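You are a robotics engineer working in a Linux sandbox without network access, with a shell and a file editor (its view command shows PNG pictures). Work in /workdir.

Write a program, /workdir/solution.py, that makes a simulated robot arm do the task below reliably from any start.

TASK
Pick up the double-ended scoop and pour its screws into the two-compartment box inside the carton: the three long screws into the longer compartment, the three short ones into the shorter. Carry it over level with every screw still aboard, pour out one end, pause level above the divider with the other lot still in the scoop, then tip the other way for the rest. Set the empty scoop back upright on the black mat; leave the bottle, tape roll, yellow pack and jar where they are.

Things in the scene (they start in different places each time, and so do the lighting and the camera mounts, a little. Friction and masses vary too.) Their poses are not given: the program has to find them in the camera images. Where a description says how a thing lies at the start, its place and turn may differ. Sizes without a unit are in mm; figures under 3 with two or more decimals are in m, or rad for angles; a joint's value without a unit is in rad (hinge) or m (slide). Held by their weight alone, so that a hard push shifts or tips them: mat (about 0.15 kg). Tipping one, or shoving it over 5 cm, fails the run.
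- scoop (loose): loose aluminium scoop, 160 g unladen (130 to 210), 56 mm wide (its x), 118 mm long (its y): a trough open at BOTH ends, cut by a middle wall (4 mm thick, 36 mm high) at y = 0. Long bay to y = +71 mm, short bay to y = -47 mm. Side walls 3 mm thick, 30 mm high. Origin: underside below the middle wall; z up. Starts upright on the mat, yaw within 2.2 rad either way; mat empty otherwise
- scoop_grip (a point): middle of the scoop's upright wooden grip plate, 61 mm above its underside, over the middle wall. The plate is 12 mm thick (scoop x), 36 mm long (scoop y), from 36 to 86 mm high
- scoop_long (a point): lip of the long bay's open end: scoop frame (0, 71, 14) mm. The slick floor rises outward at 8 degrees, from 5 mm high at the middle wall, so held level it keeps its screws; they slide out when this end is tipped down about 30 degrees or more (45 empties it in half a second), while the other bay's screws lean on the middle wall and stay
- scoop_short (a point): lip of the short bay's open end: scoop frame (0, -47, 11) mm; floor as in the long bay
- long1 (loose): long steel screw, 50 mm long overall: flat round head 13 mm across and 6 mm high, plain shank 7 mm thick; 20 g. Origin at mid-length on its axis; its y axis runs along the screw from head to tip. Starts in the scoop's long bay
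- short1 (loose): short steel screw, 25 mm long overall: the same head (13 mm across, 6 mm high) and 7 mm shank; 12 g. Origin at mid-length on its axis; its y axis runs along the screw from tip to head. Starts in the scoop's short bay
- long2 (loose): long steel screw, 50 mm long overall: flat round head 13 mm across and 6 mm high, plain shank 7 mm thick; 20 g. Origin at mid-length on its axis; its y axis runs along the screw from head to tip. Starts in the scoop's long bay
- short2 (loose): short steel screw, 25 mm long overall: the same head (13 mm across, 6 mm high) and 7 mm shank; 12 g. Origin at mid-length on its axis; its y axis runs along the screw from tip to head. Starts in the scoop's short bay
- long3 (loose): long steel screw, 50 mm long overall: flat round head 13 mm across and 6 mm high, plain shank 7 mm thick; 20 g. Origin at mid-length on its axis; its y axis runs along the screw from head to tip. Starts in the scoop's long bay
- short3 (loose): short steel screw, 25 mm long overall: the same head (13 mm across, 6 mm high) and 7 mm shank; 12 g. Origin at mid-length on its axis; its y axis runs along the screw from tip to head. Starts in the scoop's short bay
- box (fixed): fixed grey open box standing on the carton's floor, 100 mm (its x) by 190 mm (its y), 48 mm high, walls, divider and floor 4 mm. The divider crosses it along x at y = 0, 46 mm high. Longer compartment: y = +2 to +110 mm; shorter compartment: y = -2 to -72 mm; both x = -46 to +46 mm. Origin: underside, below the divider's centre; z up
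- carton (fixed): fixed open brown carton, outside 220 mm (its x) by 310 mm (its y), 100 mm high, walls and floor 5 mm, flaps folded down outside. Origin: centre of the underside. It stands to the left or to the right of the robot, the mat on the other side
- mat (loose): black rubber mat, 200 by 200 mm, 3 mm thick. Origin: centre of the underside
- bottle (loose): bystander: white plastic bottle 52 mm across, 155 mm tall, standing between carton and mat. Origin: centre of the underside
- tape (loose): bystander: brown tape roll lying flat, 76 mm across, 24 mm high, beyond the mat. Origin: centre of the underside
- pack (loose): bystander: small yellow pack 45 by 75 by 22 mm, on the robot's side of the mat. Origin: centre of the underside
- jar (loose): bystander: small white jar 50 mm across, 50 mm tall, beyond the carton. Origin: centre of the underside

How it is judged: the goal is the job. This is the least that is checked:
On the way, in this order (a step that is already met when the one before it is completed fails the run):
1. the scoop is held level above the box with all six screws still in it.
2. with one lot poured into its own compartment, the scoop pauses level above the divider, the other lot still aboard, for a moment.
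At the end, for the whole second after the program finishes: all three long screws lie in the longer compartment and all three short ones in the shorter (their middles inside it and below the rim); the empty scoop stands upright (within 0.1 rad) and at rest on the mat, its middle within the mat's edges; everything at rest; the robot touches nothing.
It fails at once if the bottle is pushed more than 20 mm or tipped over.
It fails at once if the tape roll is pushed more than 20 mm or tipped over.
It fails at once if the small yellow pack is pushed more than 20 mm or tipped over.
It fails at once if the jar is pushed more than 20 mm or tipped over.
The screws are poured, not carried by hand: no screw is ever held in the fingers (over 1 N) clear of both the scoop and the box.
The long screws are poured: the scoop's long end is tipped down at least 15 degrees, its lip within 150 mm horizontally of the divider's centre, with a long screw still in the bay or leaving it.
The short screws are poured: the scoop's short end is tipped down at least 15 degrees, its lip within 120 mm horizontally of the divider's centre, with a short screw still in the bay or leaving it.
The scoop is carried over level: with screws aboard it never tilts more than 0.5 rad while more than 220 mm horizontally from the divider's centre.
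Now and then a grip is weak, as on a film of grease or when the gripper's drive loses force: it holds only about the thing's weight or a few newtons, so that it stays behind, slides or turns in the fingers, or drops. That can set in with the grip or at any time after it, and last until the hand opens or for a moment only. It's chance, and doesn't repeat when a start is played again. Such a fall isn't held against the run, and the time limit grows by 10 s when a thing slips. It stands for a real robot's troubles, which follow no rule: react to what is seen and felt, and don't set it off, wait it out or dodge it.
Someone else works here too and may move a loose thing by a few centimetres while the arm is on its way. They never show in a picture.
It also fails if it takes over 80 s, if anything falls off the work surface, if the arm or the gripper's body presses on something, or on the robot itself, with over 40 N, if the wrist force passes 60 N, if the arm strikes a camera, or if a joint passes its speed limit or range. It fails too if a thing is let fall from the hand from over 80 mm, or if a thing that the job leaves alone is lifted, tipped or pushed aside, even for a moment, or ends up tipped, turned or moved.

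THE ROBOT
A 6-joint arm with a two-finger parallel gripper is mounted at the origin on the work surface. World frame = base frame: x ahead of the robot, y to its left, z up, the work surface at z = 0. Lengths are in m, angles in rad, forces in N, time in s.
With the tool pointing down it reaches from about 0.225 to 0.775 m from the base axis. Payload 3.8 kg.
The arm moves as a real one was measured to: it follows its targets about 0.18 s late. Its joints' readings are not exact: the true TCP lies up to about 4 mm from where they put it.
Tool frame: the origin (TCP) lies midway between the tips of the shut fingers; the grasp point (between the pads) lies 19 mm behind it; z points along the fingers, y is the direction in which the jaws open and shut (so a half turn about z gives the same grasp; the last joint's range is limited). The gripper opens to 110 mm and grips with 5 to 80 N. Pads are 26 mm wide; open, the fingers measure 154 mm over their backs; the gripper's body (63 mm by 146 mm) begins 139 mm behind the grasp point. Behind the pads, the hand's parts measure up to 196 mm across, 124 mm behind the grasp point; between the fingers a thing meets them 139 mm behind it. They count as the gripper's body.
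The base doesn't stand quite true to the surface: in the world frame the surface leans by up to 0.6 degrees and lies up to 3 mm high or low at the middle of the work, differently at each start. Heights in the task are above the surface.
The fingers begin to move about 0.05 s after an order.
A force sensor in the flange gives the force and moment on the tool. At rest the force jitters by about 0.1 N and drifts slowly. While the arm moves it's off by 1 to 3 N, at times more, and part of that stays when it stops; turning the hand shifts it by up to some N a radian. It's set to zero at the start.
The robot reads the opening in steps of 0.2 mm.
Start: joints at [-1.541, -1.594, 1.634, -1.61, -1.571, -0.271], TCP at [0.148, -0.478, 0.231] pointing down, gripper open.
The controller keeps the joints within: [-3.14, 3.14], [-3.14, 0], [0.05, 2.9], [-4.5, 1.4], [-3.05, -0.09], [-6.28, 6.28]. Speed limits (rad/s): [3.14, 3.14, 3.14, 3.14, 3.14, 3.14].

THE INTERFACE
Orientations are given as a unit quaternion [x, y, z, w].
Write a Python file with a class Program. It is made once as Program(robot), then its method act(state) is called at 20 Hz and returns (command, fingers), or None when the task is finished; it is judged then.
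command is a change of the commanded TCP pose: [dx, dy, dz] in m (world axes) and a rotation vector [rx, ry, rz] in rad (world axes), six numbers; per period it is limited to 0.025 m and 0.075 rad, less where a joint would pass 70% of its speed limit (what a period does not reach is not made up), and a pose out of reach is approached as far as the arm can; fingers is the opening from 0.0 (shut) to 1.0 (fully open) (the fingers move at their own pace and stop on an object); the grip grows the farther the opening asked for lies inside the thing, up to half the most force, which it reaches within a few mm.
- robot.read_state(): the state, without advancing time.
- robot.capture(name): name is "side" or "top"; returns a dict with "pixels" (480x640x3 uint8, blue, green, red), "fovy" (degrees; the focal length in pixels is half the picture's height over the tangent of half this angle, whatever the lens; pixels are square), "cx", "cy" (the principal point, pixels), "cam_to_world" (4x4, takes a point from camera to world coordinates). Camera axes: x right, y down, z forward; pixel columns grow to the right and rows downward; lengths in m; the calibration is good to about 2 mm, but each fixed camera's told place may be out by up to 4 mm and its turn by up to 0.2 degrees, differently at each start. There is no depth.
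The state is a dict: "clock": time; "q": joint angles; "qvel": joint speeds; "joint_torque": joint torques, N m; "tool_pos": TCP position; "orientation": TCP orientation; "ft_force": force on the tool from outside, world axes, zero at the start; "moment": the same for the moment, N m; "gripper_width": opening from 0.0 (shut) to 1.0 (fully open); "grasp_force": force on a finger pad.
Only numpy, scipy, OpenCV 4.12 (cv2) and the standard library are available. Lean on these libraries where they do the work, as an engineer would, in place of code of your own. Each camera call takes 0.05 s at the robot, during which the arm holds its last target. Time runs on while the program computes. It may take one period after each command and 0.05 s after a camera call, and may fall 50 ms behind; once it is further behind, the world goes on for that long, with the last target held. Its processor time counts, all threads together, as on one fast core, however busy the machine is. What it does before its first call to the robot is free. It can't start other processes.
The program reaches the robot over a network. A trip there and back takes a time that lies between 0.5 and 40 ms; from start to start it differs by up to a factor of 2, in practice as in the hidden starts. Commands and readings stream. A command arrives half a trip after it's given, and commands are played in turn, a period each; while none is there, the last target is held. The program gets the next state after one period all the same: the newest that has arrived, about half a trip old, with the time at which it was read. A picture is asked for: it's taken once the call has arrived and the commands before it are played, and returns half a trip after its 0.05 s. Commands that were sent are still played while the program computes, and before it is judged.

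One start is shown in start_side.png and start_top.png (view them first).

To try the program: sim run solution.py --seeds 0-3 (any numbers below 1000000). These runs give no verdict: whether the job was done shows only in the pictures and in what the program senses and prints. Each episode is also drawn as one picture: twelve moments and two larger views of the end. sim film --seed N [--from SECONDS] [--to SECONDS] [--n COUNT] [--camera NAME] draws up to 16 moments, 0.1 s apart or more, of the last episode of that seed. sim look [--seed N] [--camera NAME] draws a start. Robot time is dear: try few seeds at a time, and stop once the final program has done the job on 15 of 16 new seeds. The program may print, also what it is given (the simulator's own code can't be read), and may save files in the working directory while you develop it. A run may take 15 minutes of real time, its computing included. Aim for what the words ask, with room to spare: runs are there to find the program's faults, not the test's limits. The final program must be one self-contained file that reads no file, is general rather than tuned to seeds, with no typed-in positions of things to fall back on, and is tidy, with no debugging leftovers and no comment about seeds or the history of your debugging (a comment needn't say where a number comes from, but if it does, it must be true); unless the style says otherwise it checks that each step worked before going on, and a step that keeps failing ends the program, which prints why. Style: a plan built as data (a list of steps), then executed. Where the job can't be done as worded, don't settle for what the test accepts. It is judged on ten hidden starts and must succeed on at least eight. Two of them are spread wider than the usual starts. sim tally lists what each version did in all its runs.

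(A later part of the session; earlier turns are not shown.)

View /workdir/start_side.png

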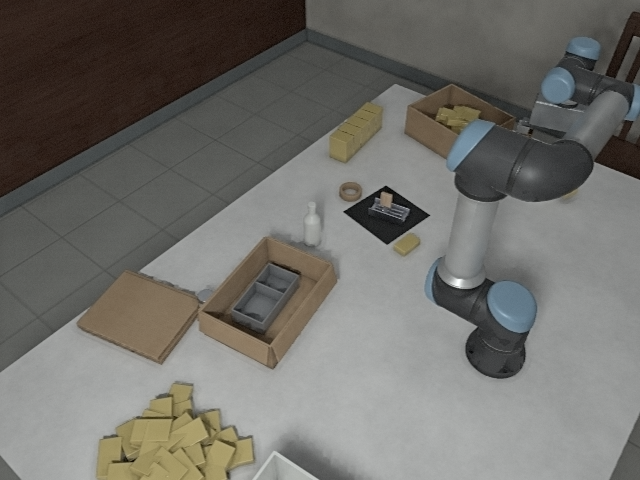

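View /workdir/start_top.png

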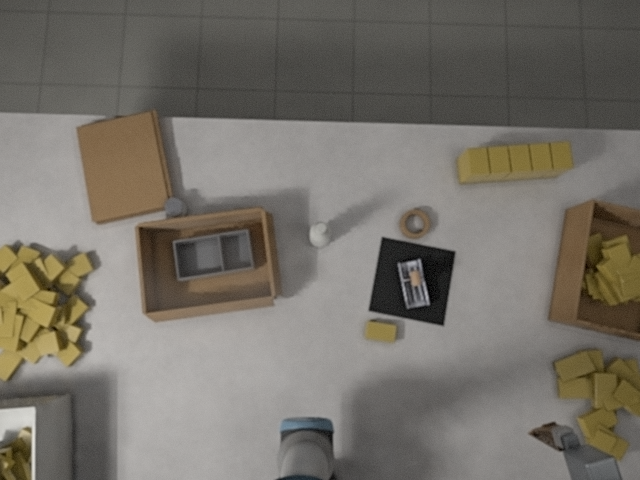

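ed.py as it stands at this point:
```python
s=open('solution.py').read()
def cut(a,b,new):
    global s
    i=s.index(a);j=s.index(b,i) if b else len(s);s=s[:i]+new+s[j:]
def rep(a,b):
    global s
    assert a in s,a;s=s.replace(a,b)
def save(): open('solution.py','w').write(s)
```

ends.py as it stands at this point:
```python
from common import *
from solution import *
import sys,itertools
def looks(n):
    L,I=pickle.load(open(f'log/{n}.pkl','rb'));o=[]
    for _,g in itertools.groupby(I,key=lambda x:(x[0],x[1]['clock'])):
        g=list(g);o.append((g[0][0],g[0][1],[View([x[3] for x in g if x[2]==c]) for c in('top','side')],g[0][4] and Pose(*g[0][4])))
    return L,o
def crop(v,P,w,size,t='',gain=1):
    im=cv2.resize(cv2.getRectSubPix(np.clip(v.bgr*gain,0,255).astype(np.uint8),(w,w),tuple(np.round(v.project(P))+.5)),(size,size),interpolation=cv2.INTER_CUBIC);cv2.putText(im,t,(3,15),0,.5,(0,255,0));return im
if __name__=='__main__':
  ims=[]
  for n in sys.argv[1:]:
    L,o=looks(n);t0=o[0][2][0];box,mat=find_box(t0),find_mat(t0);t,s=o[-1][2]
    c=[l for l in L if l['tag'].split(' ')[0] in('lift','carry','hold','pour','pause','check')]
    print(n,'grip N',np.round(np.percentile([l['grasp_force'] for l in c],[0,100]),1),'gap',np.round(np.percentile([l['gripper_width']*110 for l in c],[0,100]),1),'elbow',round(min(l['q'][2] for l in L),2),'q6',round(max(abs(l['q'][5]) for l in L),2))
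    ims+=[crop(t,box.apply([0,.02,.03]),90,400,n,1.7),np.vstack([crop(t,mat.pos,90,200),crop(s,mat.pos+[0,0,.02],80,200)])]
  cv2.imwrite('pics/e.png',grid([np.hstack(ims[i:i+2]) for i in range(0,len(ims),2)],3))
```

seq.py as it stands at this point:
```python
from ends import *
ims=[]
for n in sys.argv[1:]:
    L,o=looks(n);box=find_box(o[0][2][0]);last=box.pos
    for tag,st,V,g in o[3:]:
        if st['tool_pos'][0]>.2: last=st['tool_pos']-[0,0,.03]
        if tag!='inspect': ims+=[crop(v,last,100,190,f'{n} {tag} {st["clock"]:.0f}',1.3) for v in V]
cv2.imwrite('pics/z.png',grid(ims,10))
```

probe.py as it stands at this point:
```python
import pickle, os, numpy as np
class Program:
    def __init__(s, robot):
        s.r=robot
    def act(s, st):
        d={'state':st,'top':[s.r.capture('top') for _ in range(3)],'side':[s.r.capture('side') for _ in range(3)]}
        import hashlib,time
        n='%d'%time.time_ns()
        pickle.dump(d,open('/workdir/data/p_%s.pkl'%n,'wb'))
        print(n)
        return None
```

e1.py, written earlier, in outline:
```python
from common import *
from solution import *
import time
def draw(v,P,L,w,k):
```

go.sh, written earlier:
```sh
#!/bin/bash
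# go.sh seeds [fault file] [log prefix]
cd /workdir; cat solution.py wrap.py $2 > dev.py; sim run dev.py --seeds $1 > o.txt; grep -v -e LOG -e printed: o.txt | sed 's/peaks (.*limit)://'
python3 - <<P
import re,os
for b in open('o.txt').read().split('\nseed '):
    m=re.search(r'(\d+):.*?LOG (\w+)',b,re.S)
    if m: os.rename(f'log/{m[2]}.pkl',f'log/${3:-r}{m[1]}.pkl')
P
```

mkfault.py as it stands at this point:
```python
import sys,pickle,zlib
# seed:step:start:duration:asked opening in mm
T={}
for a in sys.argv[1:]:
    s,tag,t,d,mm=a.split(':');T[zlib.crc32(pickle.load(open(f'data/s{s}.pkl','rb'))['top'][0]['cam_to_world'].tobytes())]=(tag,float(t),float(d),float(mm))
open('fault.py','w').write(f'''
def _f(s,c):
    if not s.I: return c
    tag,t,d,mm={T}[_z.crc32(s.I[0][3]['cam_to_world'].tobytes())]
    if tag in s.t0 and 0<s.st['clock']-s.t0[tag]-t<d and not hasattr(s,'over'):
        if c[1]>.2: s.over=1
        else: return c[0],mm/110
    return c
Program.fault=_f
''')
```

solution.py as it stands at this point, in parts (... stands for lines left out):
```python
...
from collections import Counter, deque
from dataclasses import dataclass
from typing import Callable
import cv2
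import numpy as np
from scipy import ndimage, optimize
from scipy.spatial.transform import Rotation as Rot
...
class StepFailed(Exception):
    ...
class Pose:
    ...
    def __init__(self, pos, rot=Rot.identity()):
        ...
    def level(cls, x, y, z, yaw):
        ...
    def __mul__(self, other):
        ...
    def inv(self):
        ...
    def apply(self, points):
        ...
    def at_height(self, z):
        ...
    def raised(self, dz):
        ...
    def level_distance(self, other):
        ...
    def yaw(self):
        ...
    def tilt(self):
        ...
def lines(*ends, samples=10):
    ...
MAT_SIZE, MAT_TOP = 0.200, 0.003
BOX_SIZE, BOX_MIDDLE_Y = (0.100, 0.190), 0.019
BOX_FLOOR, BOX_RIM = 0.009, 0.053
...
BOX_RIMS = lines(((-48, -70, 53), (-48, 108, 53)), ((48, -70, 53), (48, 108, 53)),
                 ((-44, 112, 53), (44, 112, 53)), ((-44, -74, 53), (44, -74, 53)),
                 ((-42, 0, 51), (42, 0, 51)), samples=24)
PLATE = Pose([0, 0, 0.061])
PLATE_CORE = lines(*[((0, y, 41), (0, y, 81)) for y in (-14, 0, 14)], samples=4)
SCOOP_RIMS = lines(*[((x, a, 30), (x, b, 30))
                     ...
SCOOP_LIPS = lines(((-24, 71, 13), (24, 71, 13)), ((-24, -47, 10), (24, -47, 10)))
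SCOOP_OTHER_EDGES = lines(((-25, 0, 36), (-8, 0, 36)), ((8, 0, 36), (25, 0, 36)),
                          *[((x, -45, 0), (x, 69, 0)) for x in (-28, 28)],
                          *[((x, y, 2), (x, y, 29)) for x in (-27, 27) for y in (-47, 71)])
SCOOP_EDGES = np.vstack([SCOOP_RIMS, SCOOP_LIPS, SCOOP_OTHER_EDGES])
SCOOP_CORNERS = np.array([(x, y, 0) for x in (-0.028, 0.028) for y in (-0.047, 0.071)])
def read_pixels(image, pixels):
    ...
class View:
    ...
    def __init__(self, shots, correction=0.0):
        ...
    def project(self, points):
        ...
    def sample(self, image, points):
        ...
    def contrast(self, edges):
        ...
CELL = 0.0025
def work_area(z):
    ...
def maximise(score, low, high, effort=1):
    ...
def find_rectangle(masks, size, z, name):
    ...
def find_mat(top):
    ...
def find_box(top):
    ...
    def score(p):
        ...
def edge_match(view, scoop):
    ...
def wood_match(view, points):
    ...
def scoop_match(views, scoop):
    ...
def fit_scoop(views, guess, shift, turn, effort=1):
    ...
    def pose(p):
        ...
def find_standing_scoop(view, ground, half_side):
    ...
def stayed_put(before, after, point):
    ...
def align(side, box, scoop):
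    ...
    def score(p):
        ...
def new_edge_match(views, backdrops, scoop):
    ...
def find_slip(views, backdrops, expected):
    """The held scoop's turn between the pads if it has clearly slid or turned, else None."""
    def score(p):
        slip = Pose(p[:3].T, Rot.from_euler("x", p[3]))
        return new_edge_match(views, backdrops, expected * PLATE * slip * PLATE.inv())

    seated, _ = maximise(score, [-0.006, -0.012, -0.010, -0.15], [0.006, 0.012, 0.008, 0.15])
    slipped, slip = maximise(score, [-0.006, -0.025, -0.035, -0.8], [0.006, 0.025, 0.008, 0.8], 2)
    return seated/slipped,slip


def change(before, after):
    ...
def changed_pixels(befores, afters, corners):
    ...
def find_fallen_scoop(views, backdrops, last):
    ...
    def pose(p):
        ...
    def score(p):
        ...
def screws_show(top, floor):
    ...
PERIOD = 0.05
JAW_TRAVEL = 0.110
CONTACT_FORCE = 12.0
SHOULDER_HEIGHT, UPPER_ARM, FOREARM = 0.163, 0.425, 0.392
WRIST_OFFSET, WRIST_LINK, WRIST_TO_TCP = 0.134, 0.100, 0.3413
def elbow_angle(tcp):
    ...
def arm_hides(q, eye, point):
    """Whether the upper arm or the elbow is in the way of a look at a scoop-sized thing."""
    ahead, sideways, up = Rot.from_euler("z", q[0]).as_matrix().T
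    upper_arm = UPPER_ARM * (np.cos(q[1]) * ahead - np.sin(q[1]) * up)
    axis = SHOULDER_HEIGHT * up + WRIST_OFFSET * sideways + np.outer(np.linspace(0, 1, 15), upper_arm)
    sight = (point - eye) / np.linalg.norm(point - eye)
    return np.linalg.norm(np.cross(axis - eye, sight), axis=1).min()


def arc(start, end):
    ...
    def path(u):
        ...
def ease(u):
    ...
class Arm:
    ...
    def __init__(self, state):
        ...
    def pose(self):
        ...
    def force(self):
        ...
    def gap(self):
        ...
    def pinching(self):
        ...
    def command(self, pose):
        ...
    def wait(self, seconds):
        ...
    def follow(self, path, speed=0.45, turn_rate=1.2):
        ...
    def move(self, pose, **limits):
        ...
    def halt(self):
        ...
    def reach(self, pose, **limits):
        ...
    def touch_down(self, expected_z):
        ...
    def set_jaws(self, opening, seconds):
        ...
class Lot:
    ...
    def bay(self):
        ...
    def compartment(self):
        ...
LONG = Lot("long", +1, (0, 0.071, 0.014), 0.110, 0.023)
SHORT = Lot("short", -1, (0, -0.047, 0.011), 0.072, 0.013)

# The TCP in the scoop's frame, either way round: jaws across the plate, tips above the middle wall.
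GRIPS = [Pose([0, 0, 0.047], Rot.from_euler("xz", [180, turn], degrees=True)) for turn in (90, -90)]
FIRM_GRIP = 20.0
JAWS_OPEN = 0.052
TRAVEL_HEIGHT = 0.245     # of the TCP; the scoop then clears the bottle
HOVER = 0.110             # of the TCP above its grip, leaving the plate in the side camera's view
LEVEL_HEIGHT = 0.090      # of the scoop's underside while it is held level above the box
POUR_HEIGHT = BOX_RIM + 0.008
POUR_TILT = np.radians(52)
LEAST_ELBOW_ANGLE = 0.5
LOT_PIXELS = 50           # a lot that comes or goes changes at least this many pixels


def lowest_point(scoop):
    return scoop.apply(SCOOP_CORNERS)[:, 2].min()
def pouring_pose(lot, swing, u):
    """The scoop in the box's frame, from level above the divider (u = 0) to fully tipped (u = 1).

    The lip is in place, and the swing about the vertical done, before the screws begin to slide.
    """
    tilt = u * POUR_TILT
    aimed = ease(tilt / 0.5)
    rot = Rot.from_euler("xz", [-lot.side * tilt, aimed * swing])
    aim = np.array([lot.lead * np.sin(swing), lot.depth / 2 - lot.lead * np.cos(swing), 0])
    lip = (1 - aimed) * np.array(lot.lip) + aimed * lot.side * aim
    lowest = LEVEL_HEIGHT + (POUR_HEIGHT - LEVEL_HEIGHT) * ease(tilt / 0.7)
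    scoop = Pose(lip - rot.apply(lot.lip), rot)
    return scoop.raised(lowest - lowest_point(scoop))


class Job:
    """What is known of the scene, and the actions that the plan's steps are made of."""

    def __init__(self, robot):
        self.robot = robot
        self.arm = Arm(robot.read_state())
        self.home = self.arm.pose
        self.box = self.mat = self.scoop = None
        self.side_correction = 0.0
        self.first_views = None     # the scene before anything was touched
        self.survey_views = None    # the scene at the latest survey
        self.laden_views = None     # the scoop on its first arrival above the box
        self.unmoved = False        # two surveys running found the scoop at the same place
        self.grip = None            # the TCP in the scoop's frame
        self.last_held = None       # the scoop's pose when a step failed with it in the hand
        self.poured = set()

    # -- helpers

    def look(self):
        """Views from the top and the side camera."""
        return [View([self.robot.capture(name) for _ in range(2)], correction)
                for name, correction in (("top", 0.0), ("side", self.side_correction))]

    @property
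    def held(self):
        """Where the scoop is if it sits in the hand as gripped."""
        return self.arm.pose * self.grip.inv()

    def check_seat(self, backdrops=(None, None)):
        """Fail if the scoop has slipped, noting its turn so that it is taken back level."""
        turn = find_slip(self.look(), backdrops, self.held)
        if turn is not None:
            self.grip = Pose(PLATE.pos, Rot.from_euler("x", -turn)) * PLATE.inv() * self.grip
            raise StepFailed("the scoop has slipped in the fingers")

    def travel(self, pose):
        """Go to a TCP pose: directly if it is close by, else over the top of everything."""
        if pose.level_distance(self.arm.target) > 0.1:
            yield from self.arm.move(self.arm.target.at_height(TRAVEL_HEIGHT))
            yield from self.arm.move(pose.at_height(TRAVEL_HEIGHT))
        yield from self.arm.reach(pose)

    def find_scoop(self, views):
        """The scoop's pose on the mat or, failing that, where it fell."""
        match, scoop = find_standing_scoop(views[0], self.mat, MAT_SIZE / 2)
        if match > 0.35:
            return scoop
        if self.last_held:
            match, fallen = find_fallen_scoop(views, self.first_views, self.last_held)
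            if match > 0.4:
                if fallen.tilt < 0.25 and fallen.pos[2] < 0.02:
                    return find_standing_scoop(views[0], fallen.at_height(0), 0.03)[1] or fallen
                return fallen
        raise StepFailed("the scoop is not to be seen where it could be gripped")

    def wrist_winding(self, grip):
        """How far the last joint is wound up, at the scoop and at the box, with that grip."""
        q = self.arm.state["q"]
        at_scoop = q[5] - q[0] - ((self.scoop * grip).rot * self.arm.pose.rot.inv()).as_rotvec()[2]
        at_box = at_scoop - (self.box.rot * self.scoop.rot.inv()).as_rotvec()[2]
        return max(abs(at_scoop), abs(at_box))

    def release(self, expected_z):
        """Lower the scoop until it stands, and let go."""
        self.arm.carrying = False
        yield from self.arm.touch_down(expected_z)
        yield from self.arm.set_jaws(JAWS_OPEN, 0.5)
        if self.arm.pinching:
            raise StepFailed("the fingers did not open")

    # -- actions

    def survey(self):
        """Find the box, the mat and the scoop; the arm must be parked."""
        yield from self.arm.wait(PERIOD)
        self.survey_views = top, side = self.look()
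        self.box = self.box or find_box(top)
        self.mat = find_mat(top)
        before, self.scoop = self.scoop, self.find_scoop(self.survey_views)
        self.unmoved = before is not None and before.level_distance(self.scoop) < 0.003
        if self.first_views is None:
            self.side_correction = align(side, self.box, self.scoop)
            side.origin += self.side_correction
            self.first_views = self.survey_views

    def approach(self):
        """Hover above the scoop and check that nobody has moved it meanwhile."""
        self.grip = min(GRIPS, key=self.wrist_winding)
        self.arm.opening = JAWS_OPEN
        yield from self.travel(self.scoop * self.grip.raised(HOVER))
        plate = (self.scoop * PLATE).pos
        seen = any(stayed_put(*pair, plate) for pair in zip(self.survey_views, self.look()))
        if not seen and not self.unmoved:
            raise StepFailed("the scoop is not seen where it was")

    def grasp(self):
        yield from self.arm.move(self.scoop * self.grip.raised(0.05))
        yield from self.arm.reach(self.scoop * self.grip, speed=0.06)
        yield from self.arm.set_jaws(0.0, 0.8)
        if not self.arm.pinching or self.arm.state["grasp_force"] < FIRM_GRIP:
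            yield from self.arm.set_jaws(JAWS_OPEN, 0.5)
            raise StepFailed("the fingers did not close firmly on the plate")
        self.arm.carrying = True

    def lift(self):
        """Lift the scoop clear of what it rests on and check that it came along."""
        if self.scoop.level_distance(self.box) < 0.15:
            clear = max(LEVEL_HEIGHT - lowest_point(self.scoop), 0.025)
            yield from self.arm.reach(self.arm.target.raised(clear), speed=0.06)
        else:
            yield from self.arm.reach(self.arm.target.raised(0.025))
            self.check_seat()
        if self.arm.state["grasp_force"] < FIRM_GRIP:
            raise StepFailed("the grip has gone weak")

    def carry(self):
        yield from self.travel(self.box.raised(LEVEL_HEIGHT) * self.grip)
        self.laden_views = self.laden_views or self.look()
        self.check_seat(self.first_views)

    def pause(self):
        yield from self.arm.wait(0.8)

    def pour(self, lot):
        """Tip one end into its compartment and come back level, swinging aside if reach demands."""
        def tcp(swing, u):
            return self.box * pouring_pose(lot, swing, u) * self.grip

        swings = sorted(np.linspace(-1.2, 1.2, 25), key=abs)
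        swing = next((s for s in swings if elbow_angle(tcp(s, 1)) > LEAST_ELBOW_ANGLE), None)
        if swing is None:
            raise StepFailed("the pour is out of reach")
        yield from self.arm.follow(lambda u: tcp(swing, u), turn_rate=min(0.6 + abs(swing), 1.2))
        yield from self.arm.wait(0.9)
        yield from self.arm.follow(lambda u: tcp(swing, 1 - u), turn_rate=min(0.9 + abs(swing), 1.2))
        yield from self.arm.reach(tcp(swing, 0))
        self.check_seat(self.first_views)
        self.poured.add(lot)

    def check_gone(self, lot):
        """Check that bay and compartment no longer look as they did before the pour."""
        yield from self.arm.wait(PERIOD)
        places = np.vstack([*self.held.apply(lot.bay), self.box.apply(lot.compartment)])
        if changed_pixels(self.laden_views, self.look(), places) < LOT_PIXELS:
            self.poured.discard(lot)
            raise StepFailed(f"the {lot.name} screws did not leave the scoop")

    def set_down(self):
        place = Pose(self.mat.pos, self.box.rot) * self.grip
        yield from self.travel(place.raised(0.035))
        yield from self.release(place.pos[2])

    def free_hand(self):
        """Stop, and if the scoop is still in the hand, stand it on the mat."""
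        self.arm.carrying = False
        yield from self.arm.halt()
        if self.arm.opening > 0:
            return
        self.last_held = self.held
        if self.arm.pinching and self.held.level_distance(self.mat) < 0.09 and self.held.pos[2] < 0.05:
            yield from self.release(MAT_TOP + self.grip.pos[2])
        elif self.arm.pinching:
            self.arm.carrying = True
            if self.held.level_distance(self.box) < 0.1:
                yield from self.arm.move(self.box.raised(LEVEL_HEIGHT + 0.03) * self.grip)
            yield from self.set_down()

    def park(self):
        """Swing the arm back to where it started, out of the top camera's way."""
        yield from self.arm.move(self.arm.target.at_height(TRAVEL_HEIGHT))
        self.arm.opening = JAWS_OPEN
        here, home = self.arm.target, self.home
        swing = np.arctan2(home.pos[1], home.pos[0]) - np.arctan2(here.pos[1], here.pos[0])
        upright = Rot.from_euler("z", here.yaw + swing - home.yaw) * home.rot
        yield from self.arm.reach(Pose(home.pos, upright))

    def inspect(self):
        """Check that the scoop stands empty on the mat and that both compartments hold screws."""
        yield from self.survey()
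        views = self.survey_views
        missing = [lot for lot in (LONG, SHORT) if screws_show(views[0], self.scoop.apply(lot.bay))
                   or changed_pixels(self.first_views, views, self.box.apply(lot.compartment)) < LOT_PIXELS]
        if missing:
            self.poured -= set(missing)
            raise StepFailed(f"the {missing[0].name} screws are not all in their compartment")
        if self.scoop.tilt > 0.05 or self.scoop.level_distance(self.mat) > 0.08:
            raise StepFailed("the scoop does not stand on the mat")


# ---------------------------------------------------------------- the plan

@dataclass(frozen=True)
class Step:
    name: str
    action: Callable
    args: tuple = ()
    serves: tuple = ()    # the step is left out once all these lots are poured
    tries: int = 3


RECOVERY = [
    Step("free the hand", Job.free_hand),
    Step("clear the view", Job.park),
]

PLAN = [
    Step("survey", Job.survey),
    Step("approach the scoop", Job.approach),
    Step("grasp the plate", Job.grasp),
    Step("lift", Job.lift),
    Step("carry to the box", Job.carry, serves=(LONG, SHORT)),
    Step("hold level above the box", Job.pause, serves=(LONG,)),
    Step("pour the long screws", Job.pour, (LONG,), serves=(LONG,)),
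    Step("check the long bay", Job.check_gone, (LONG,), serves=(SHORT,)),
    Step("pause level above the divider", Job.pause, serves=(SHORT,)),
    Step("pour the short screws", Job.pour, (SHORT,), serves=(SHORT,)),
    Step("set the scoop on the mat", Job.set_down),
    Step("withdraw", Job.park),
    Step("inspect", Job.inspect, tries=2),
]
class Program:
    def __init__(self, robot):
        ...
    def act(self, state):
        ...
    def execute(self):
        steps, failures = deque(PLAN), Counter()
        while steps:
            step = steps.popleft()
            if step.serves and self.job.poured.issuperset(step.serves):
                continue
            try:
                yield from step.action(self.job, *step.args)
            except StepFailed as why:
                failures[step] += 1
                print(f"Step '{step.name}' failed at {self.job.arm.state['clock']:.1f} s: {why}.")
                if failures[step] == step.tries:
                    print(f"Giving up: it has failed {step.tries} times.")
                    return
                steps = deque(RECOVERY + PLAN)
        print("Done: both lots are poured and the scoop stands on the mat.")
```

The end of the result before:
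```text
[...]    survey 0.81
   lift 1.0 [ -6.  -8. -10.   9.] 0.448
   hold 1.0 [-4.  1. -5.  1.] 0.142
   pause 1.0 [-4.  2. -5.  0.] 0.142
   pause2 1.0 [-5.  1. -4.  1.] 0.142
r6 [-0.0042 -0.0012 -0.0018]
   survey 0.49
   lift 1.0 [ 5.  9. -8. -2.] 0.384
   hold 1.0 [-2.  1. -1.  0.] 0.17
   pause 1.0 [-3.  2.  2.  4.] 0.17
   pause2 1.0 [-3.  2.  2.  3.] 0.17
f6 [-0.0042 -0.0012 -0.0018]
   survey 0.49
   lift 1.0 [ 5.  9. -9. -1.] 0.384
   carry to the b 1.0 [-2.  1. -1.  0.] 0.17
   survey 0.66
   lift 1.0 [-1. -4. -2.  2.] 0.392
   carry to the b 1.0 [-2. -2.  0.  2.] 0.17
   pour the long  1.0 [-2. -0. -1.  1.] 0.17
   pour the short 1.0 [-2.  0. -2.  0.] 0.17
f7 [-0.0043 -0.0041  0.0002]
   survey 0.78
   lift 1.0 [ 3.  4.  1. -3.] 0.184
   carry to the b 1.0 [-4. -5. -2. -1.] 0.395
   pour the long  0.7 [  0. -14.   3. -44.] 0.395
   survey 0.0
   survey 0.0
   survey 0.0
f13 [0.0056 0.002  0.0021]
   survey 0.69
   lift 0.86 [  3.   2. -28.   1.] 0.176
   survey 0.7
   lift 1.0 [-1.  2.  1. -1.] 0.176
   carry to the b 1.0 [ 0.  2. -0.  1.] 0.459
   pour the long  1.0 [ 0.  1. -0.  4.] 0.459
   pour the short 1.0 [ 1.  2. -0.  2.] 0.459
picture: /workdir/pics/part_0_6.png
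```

```bash
cd /workdir; python3 - <<'E'
from ed import *
rep('return seated/slipped,slip','''gross = (np.abs(slip[1:]) > [0.017, 0.018, 0.3]).any()
    return slip[3] if gross and seated < 0.9 * slipped else None''')
rep('sight), axis=1).min()','sight), axis=1).min() < 0.11')
rep('''        turn = find_slip(self.look(), backdrops, self.held)
''','''        views = self.look()
        if arm_hides(self.arm.state["q"], views[1].origin, self.held.pos):
            return    # the top camera alone cannot tell
        turn = find_slip(views, backdrops, self.held)
''')
rep('np.radians(52)','np.radians(55)')
rep('TRAVEL_HEIGHT = 0.245','TRAVEL_HEIGHT = 0.255')
rep('def travel(self, pose):','def travel(self, pose, height=TRAVEL_HEIGHT):')
rep('''            yield from self.arm.move(self.arm.target.at_height(TRAVEL_HEIGHT))
            yield from self.arm.move(pose.at_height(TRAVEL_HEIGHT))''','''            yield from self.arm.move(self.arm.target.at_height(height))
            yield from self.arm.move(pose.at_height(height))''')
cut('    def set_down','    def park','''    def set_down(self, sag=0.0):
        """Stand the scoop in the middle of the mat, allowing for it to hang that much lower."""
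        place = Pose(self.mat.pos, self.box.rot) * self.grip
        yield from self.travel(place.raised(0.035 + sag / 2), TRAVEL_HEIGHT + sag)
        yield from self.release(place.pos[2])

    def free_hand(self):
        """Stop, and if the scoop is still in the hand, stand it on the mat."""
        yield from self.arm.halt()
        if self.arm.opening > 0:
            return
        self.last_held = held = self.held
        if not self.arm.carrying:
            yield from self.arm.set_jaws(JAWS_OPEN, 0.5)
        elif held.level_distance(self.mat) < 0.1 and held.pos[2] < 0.06:
            yield from self.release(MAT_TOP + self.grip.pos[2])
        else:
            if held.level_distance(self.box) < 0.1:
                yield from self.arm.move(self.box.raised(LEVEL_HEIGHT + SLIP_SAG) * self.grip)
            yield from self.set_down(SLIP_SAG)

''')
rep('0.035 + sag / 2','max(0.035, sag + 0.01)')
rep('POUR_HEIGHT =','SLIP_SAG = 0.040          # how much lower a slipped scoop may hang\nPOUR_HEIGHT =')
rep('''        self.arm.opening = JAWS_OPEN
        here,''','        here,')
cut('        views = self.survey_views\n','        if missing','''        missing = [lot for lot in (LONG, SHORT) if not self.looks_poured(lot)]
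''')
rep('    def wrist_winding','''    def looks_poured(self, lot):
        """Whether the latest survey shows the lot's bay empty and something in its compartment."""
        views, compartment = self.survey_views, self.box.apply(lot.compartment)
        return (not screws_show(views[0], self.scoop.apply(lot.bay))
                and changed_pixels(self.first_views, views, compartment) > LOT_PIXELS)

    def wrist_winding''')
cut('                failures[step] += 1',None,'''                failures[step] += 1
                clock = self.job.arm.state["clock"]
                print(f"Step '{step.name}' failed at {clock:.1f} s: {why}.")
                if failures[step] == step.tries:
                    print(f"Giving up: it has failed {step.tries} times.")
                    return
                if clock > LATEST_RETRY:
                    print("Giving up: there is no time left for another try.")
                    return
                steps = deque(RECOVERY + PLAN)
        print("Finished: the scoop stands empty on the mat and both compartments hold screws.")
''')
rep('RECOVERY = [','LATEST_RETRY = 64.0\n\nRECOVERY = [')
rep('serves=(SHORT,)),\n    Step("pause','serves=(SHORT,), tries=2),\n    Step("pause')
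rep('    Step("check the long bay"','    Step("check the long bay"')
save()
E
sed -i "s/if c\[1\]>.2: s.over=1/s.z=getattr(s,'z',0)+(s.st['grasp_force']==0)\n        if c[1]>.2 or (s.z>8 and tag!='lift'): s.over=1/" mkfault.py
python3 mkfault.py "6:hold level above the box:0.3:0.9:13"  "7:pour the long screws:0.8:99:11.88" "12:pour the short screws:2.4:0.9:13"; ./go.sh 6,7,12 fault.py f; python3 ends.py f6 f7 f12;python3 seq.py f6 f7 f12
```

View /workdir/pics/z.png

View /workdir/pics/e.png

```text
seed 6: stopped at 80.00 s: out of time (80.0 s, 3.42 s of it while the program computed)
   {'wrist_N': 15.34, 'joint_speed': 0.56}
    Step 'hold level above the box' failed at 16.2 s: the scoop has left the fingers.
    Step 'inspect' failed at 61.8 s: the long screws are not all in their compartment.
seed 7: ran (63.51 s, 3.26 s of it while the program computed)
   {'wrist_N': 8.93, 'joint_speed': 0.5}
    Step 'pour the long screws' failed at 17.9 s: the scoop has left the fingers.
    Finished: the scoop stands empty on the mat and both compartments hold screws.
seed 12: ran (65.34 s, 3.29 s of it while the program computed)
   {'wrist_N': 9.41, 'joint_speed': 0.35}
    Step 'pour the short screws' failed at 26.1 s: the scoop has left the fingers.
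    Finished: the scoop stands empty on the mat and both compartments hold screws.
seed 6 drawn, picture: /workdir/pics/film_40_6.png
seed 7 drawn, picture: /workdir/pics/film_40_7.png
seed 12 drawn, picture: /workdir/pics/film_40_12.png
3 run
f6 grip N [ 0. 40.] gap [ 7.1 13. ] elbow 0.92 q6 2.68
f7 grip N [ 0. 40.] gap [ 6.2 11.9] elbow 1.1 q6 2.61
f12 grip N [ 0. 40.] gap [ 7.1 13. ] elbow 1.06 q6 2.26
```

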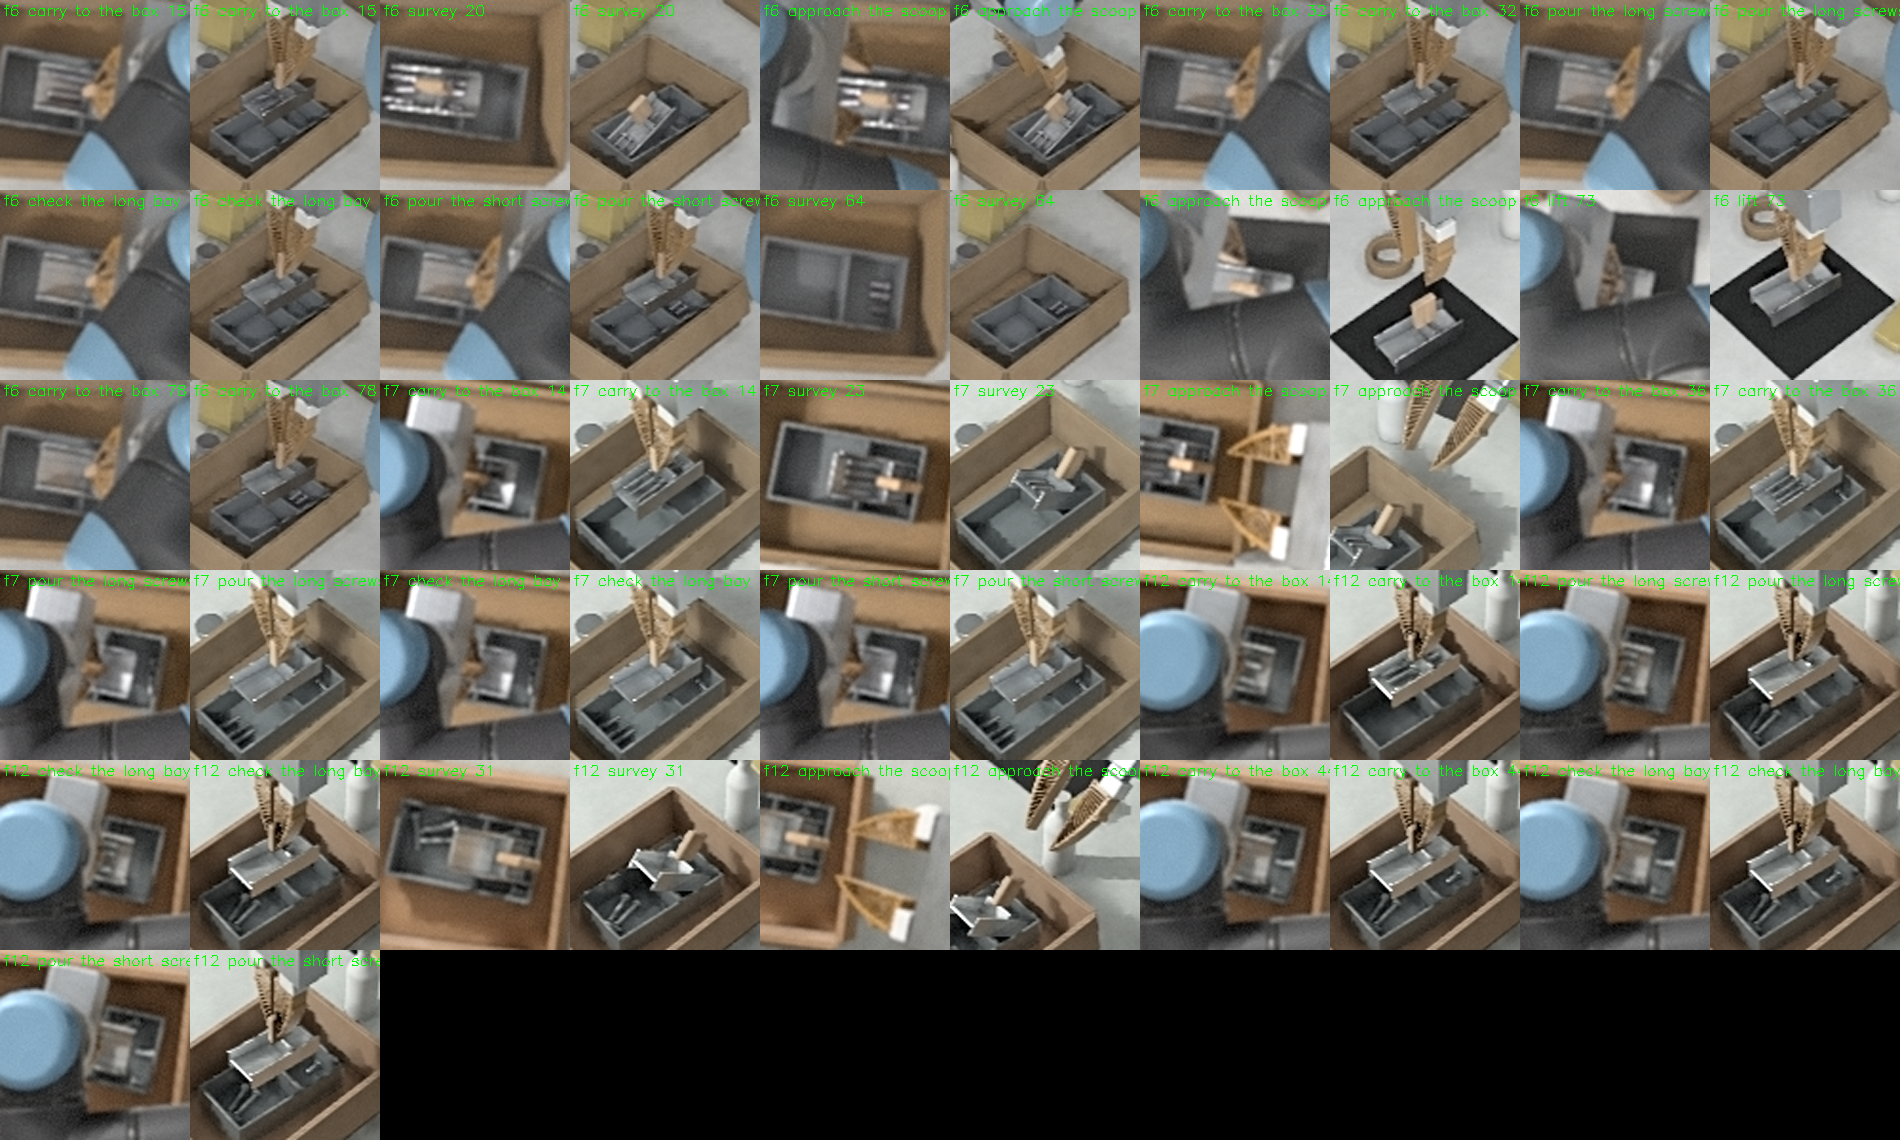

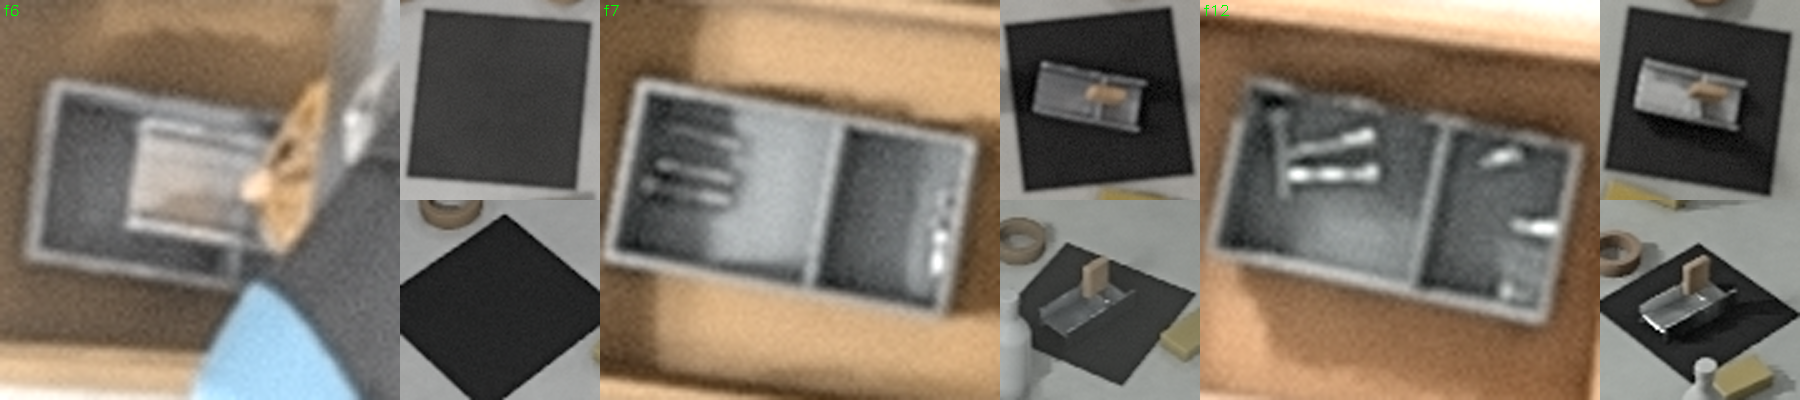

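```bash
cd /workdir; python3 - <<'E'
from ed import *
cut('    def looks_poured','    def wrist_winding','')
cut('    def inspect','# ------','''    def inspect(self):
        """Check that the scoop stands empty on the mat, and say what shows in the box."""
        yield from self.survey()
        views = self.survey_views
        left = {lot for lot in (LONG, SHORT) if screws_show(views[0], self.scoop.apply(lot.bay))}
        if left:
            self.poured -= left
            raise StepFailed("there are still screws in the scoop")
        if self.scoop.tilt > 0.05 or self.scoop.level_distance(self.mat) > 0.08:
            raise StepFailed("the scoop does not stand on the mat")
        for lot in (LONG, SHORT):
            if changed_pixels(self.first_views, views, self.box.apply(lot.compartment)) > LOT_PIXELS:
                print(f"Screws show in the {lot.name} compartment.")
            else:
                print(f"No screws show in the {lot.name} compartment: hidden by a wall, or spilt.")


''')
rep("Finished: the scoop stands empty on the mat and both compartments hold screws.","Finished: the scoop stands empty on the mat.")
rep('''            clear = max(LEVEL_HEIGHT - lowest_point(self.scoop), 0.025)
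            yield from self.arm.reach(self.arm.target.raised(clear), speed=0.06)
''','''            # A scoop that leans on the divider is levelled as it rises, so as to keep its screws.
            leaning = self.scoop.tilt > 0.25 and self.scoop.level_distance(self.box) < 0.06
            clear = 0.015 if leaning else LEVEL_HEIGHT - lowest_point(self.scoop)
            yield from self.arm.move(self.arm.target.raised(max(clear, 0.015)), speed=0.06)
            yield from self.arm.reach(self.box.raised(LEVEL_HEIGHT) * self.grip, speed=0.08)
''')
rep('LATEST_RETRY = 64.0','LATEST_RETRY = 62.0')
save()
E
sed -i 's/range(3)/range(2)/g' probe.py; sim run probe.py --seeds 20-59 > o.txt; OMP_NUM_THREADS=1 python3 - <<'E'
import re,os
for s,n in re.findall(r'seed (\d+):.*?printed:\s+(\d+)',open('o.txt').read(),re.S): os.rename(f'data/p_{n}.pkl',f'data/s{s}.pkl')
from e1 import *
ims=[]
for i in range(20,60):
    d=load(i);top,side=View(d['top']),View(d['side'])
    try: mat=find_mat(top);box=find_box(top)
    except StepFailed as e: print(i,e);continue
    m,S=find_standing_scoop(top,mat,.1);fl=fit_scoop([top],S*Pose.level(0,0,0,np.pi),(.008,.008,0),(0,0,.2))[0]
    r=top.contrast(box.apply(BOX_RIMS))[0];r2=top.contrast((box*Pose([0,.038,0])).apply(BOX_RIMS))[0]
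    sw=[next((round(s,1).item() for s in sorted(np.linspace(-1.2,1.2,25),key=abs) if elbow_angle(box*pouring_pose(l,s,1)*GRIPS[0])>.5),None) for l in(LONG,SHORT)]
    print(i,box.pos[:2].round(2),round(box.yaw,2),'div %.2f %.2f'%(r[-1],r2[-1]),'scoop %.2f %.2f yaw %.2f'%(m,fl,S.yaw),S.pos[:2].round(2),(align(side,box,S)*1e3).round(),sw)
    ims+=[draw(top,box.pos+[0,.02,.05],box.apply(BOX_RIMS[:,::3]),96,2),draw(top,S.pos+[0,0,.03],S.apply(SCOOP_EDGES[:10,::3]),64,3)]
cv2.imwrite('pics/z.png',grid(ims,10))
E
```

View /workdir/pics/z.png

```text
20 [0.46 0.22] -0.03 div 0.72 0.00 scoop 0.54 0.35 yaw 1.43 [ 0.48 -0.32] [-4. -1. -1.] [0.0, 0.0]
21 [ 0.56 -0.25] -0.05 div 0.65 -0.01 scoop 0.59 0.40 yaw -1.26 [0.6  0.19] [7. 3. 2.] [0.0, 0.0]
22 [0.55 0.25] 0.05 div 0.73 -0.00 scoop 0.63 0.44 yaw -0.18 [ 0.53 -0.29] [ 2. -3.  3.] [0.0, 0.0]
23 [ 0.48 -0.22] -0.23 div 0.65 -0.01 scoop 0.70 0.45 yaw 0.04 [0.64 0.25] [ 2. -1.  2.] [0.0, 0.0]
24 [0.5  0.25] 0.09 div 0.70 -0.01 scoop 0.72 0.53 yaw -2.00 [ 0.45 -0.16] [-3.  7. -7.] [0.0, 0.0]
25 [ 0.54 -0.34] -0.07 div 0.55 0.01 scoop 0.67 0.46 yaw 0.50 [0.44 0.17] [-2. -1. -1.] [0.0, 0.0]
26 [ 0.5  -0.22] 0.17 div 0.59 -0.02 scoop 0.68 0.46 yaw 0.06 [0.66 0.12] [-6. -4. -1.] [0.0, 0.0]
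27 [0.61 0.24] 0.01 div 0.68 0.01 scoop 0.73 0.54 yaw 0.89 [ 0.61 -0.16] [ 4. -0.  3.] [0.0, 0.0]
28 [ 0.63 -0.22] -0.1 div 0.60 0.02 scoop 0.62 0.42 yaw -1.10 [0.41 0.33] [-1.  2. -2.] [0.0, 0.0]
29 [ 0.46 -0.25] 0.01 div 0.65 0.03 scoop 0.76 0.52 yaw 1.33 [0.53 0.15] [ 3. -1.  3.] [0.0, 0.0]
30 [ 0.65 -0.18] 0.12 div 0.67 0.00 scoop 0.70 0.51 yaw 0.29 [0.58 0.22] [-6. -2. -3.] [0.0, -0.1]
31 [0.56 0.2 ] 0.02 div 0.71 0.00 scoop 0.73 0.48 yaw -0.99 [ 0.62 -0.17] [7. 4. 2.] [0.0, 0.0]
32 [0.56 0.25] -0.04 div 0.68 -0.00 scoop 0.73 0.53 yaw -0.29 [ 0.49 -0.28] [-1.  3. -3.] [0.0, 0.0]
33 [0.53 0.3 ] -0.17 div 0.71 0.01 scoop 0.74 0.52 yaw 1.22 [ 0.59 -0.28] [ 4. -1.  3.] [0.1, 0.0]
34 [ 0.54 -0.29] 0.11 div 0.48 -0.05 scoop 0.62 0.39 yaw 1.80 [0.42 0.32] [ 2. -2.  3.] [0.0, -0.1]
35 [0.44 0.18] 0.26 div 0.61 -0.02 scoop 0.62 0.41 yaw -1.72 [ 0.55 -0.21] [ 3. -1.  3.] [0.0, 0.0]
36 [ 0.61 -0.24] 0.0 div 0.62 0.01 scoop 0.67 0.51 yaw -1.05 [0.53 0.12] [-3. -1. -1.] [0.0, 0.0]
37 [0.51 0.26] 0.02 div 0.73 -0.01 scoop 0.67 0.42 yaw -1.04 [ 0.59 -0.3 ] [-2. -3.  1.] [0.0, 0.0]
38 [ 0.44 -0.3 ] 0.09 div 0.56 -0.01 scoop 0.65 0.44 yaw -0.43 [0.62 0.18] [ 3. -0.  2.] [0.0, 0.0]
39 [0.48 0.21] -0.13 div 0.70 -0.01 scoop 0.64 0.46 yaw 0.15 [ 0.49 -0.15] [-1.  0. -1.] [0.0, 0.0]
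40 [0.57 0.22] -0.13 div 0.63 0.02 scoop 0.70 0.45 yaw -1.22 [ 0.49 -0.25] [-8. -2. -3.] [0.0, 0.0]
41 [ 0.64 -0.22] 0.09 div 0.57 0.01 scoop 0.67 0.45 yaw 1.76 [0.59 0.16] [-4.  6. -7.] [0.0, -0.1]
42 [ 0.6  -0.33] 0.1 div 0.55 0.01 scoop 0.72 0.48 yaw 0.33 [0.57 0.26] [-4. -2. -1.] [0.0, -0.3]
43 [ 0.58 -0.17] 0.08 div 0.68 0.01 scoop 0.81 0.59 yaw -0.86 [0.43 0.22] [-1.  6. -5.] [0.0, 0.0]
44 [ 0.55 -0.35] 0.26 div 0.63 -0.01 scoop 0.73 0.49 yaw 1.12 [0.6  0.27] [-3.  2. -3.] [0.0, -0.4]
45 [ 0.49 -0.29] 0.16 div 0.61 -0.03 scoop 0.70 0.47 yaw 1.28 [0.55 0.28] [-0. -3.  2.] [0.0, 0.0]
46 [ 0.53 -0.28] 0.1 div 0.63 0.02 scoop 0.80 0.57 yaw -1.62 [0.54 0.22] [-4. -4.  1.] [0.0, 0.0]
47 [ 0.68 -0.13] -0.14 div 0.65 0.01 scoop 0.76 0.56 yaw -0.62 [0.61 0.26] [8. 2. 4.] [0.0, 0.0]
48 [ 0.58 -0.27] 0.06 div 0.60 0.01 scoop 0.61 0.42 yaw 0.68 [0.49 0.29] [-1. -4.  2.] [0.0, 0.0]
49 [ 0.47 -0.34] 0.02 div 0.57 0.01 scoop 0.67 0.43 yaw -1.73 [0.55 0.24] [ 2. -0.  1.] [0.0, 0.0]
50 [ 0.55 -0.22] 0.14 div 0.69 0.01 scoop 0.84 0.61 yaw 0.34 [0.5  0.23] [-3. -7.  3.] [0.0, 0.0]
51 [0.58 0.25] -0.18 div 0.71 0.03 scoop 0.73 0.48 yaw -1.06 [ 0.59 -0.29] [5. 1. 2.] [0.0, 0.0]
52 [0.57 0.26] -0.25 div 0.72 0.04 scoop 0.68 0.49 yaw -0.24 [ 0.58 -0.15] [-5. -3. -1.] [0.2, 0.0]
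53 [0.49 0.18] 0.18 div 0.71 0.02 scoop 0.69 0.45 yaw 1.66 [ 0.44 -0.24] [-2.  1. -2.] [0.0, 0.0]
54 [0.44 0.24] -0.05 div 0.65 0.05 scoop 0.56 0.39 yaw 1.14 [ 0.63 -0.17] [ 5. -0.  3.] [0.0, 0.0]
55 [0.46 0.29] -0.19 div 0.70 -0.01 scoop 0.77 0.58 yaw 0.53 [ 0.56 -0.21] [-8. -4. -2.] [0.0, 0.0]
56 [ 0.63 -0.32] 0.16 div 0.67 -0.01 scoop 0.82 0.59 yaw -0.66 [0.56 0.26] [ 1. -3.  3.] [0.0, -0.5]
57 [ 0.62 -0.34] 0.03 div 0.69 0.03 scoop 0.73 0.52 yaw -1.62 [0.55 0.17] [-3.  4. -5.] [0.0, -0.4]
58 [0.6  0.22] -0.01 div 0.58 -0.01 scoop 0.60 0.39 yaw 1.62 [ 0.55 -0.15] [-2. -4.  2.] [0.0, 0.0]
59 [0.51 0.28] -0.13 div 0.72 0.07 scoop 0.71 0.49 yaw -0.84 [ 0.57 -0.19] [ 2. -2.  2.] [0.0, 0.0]
```

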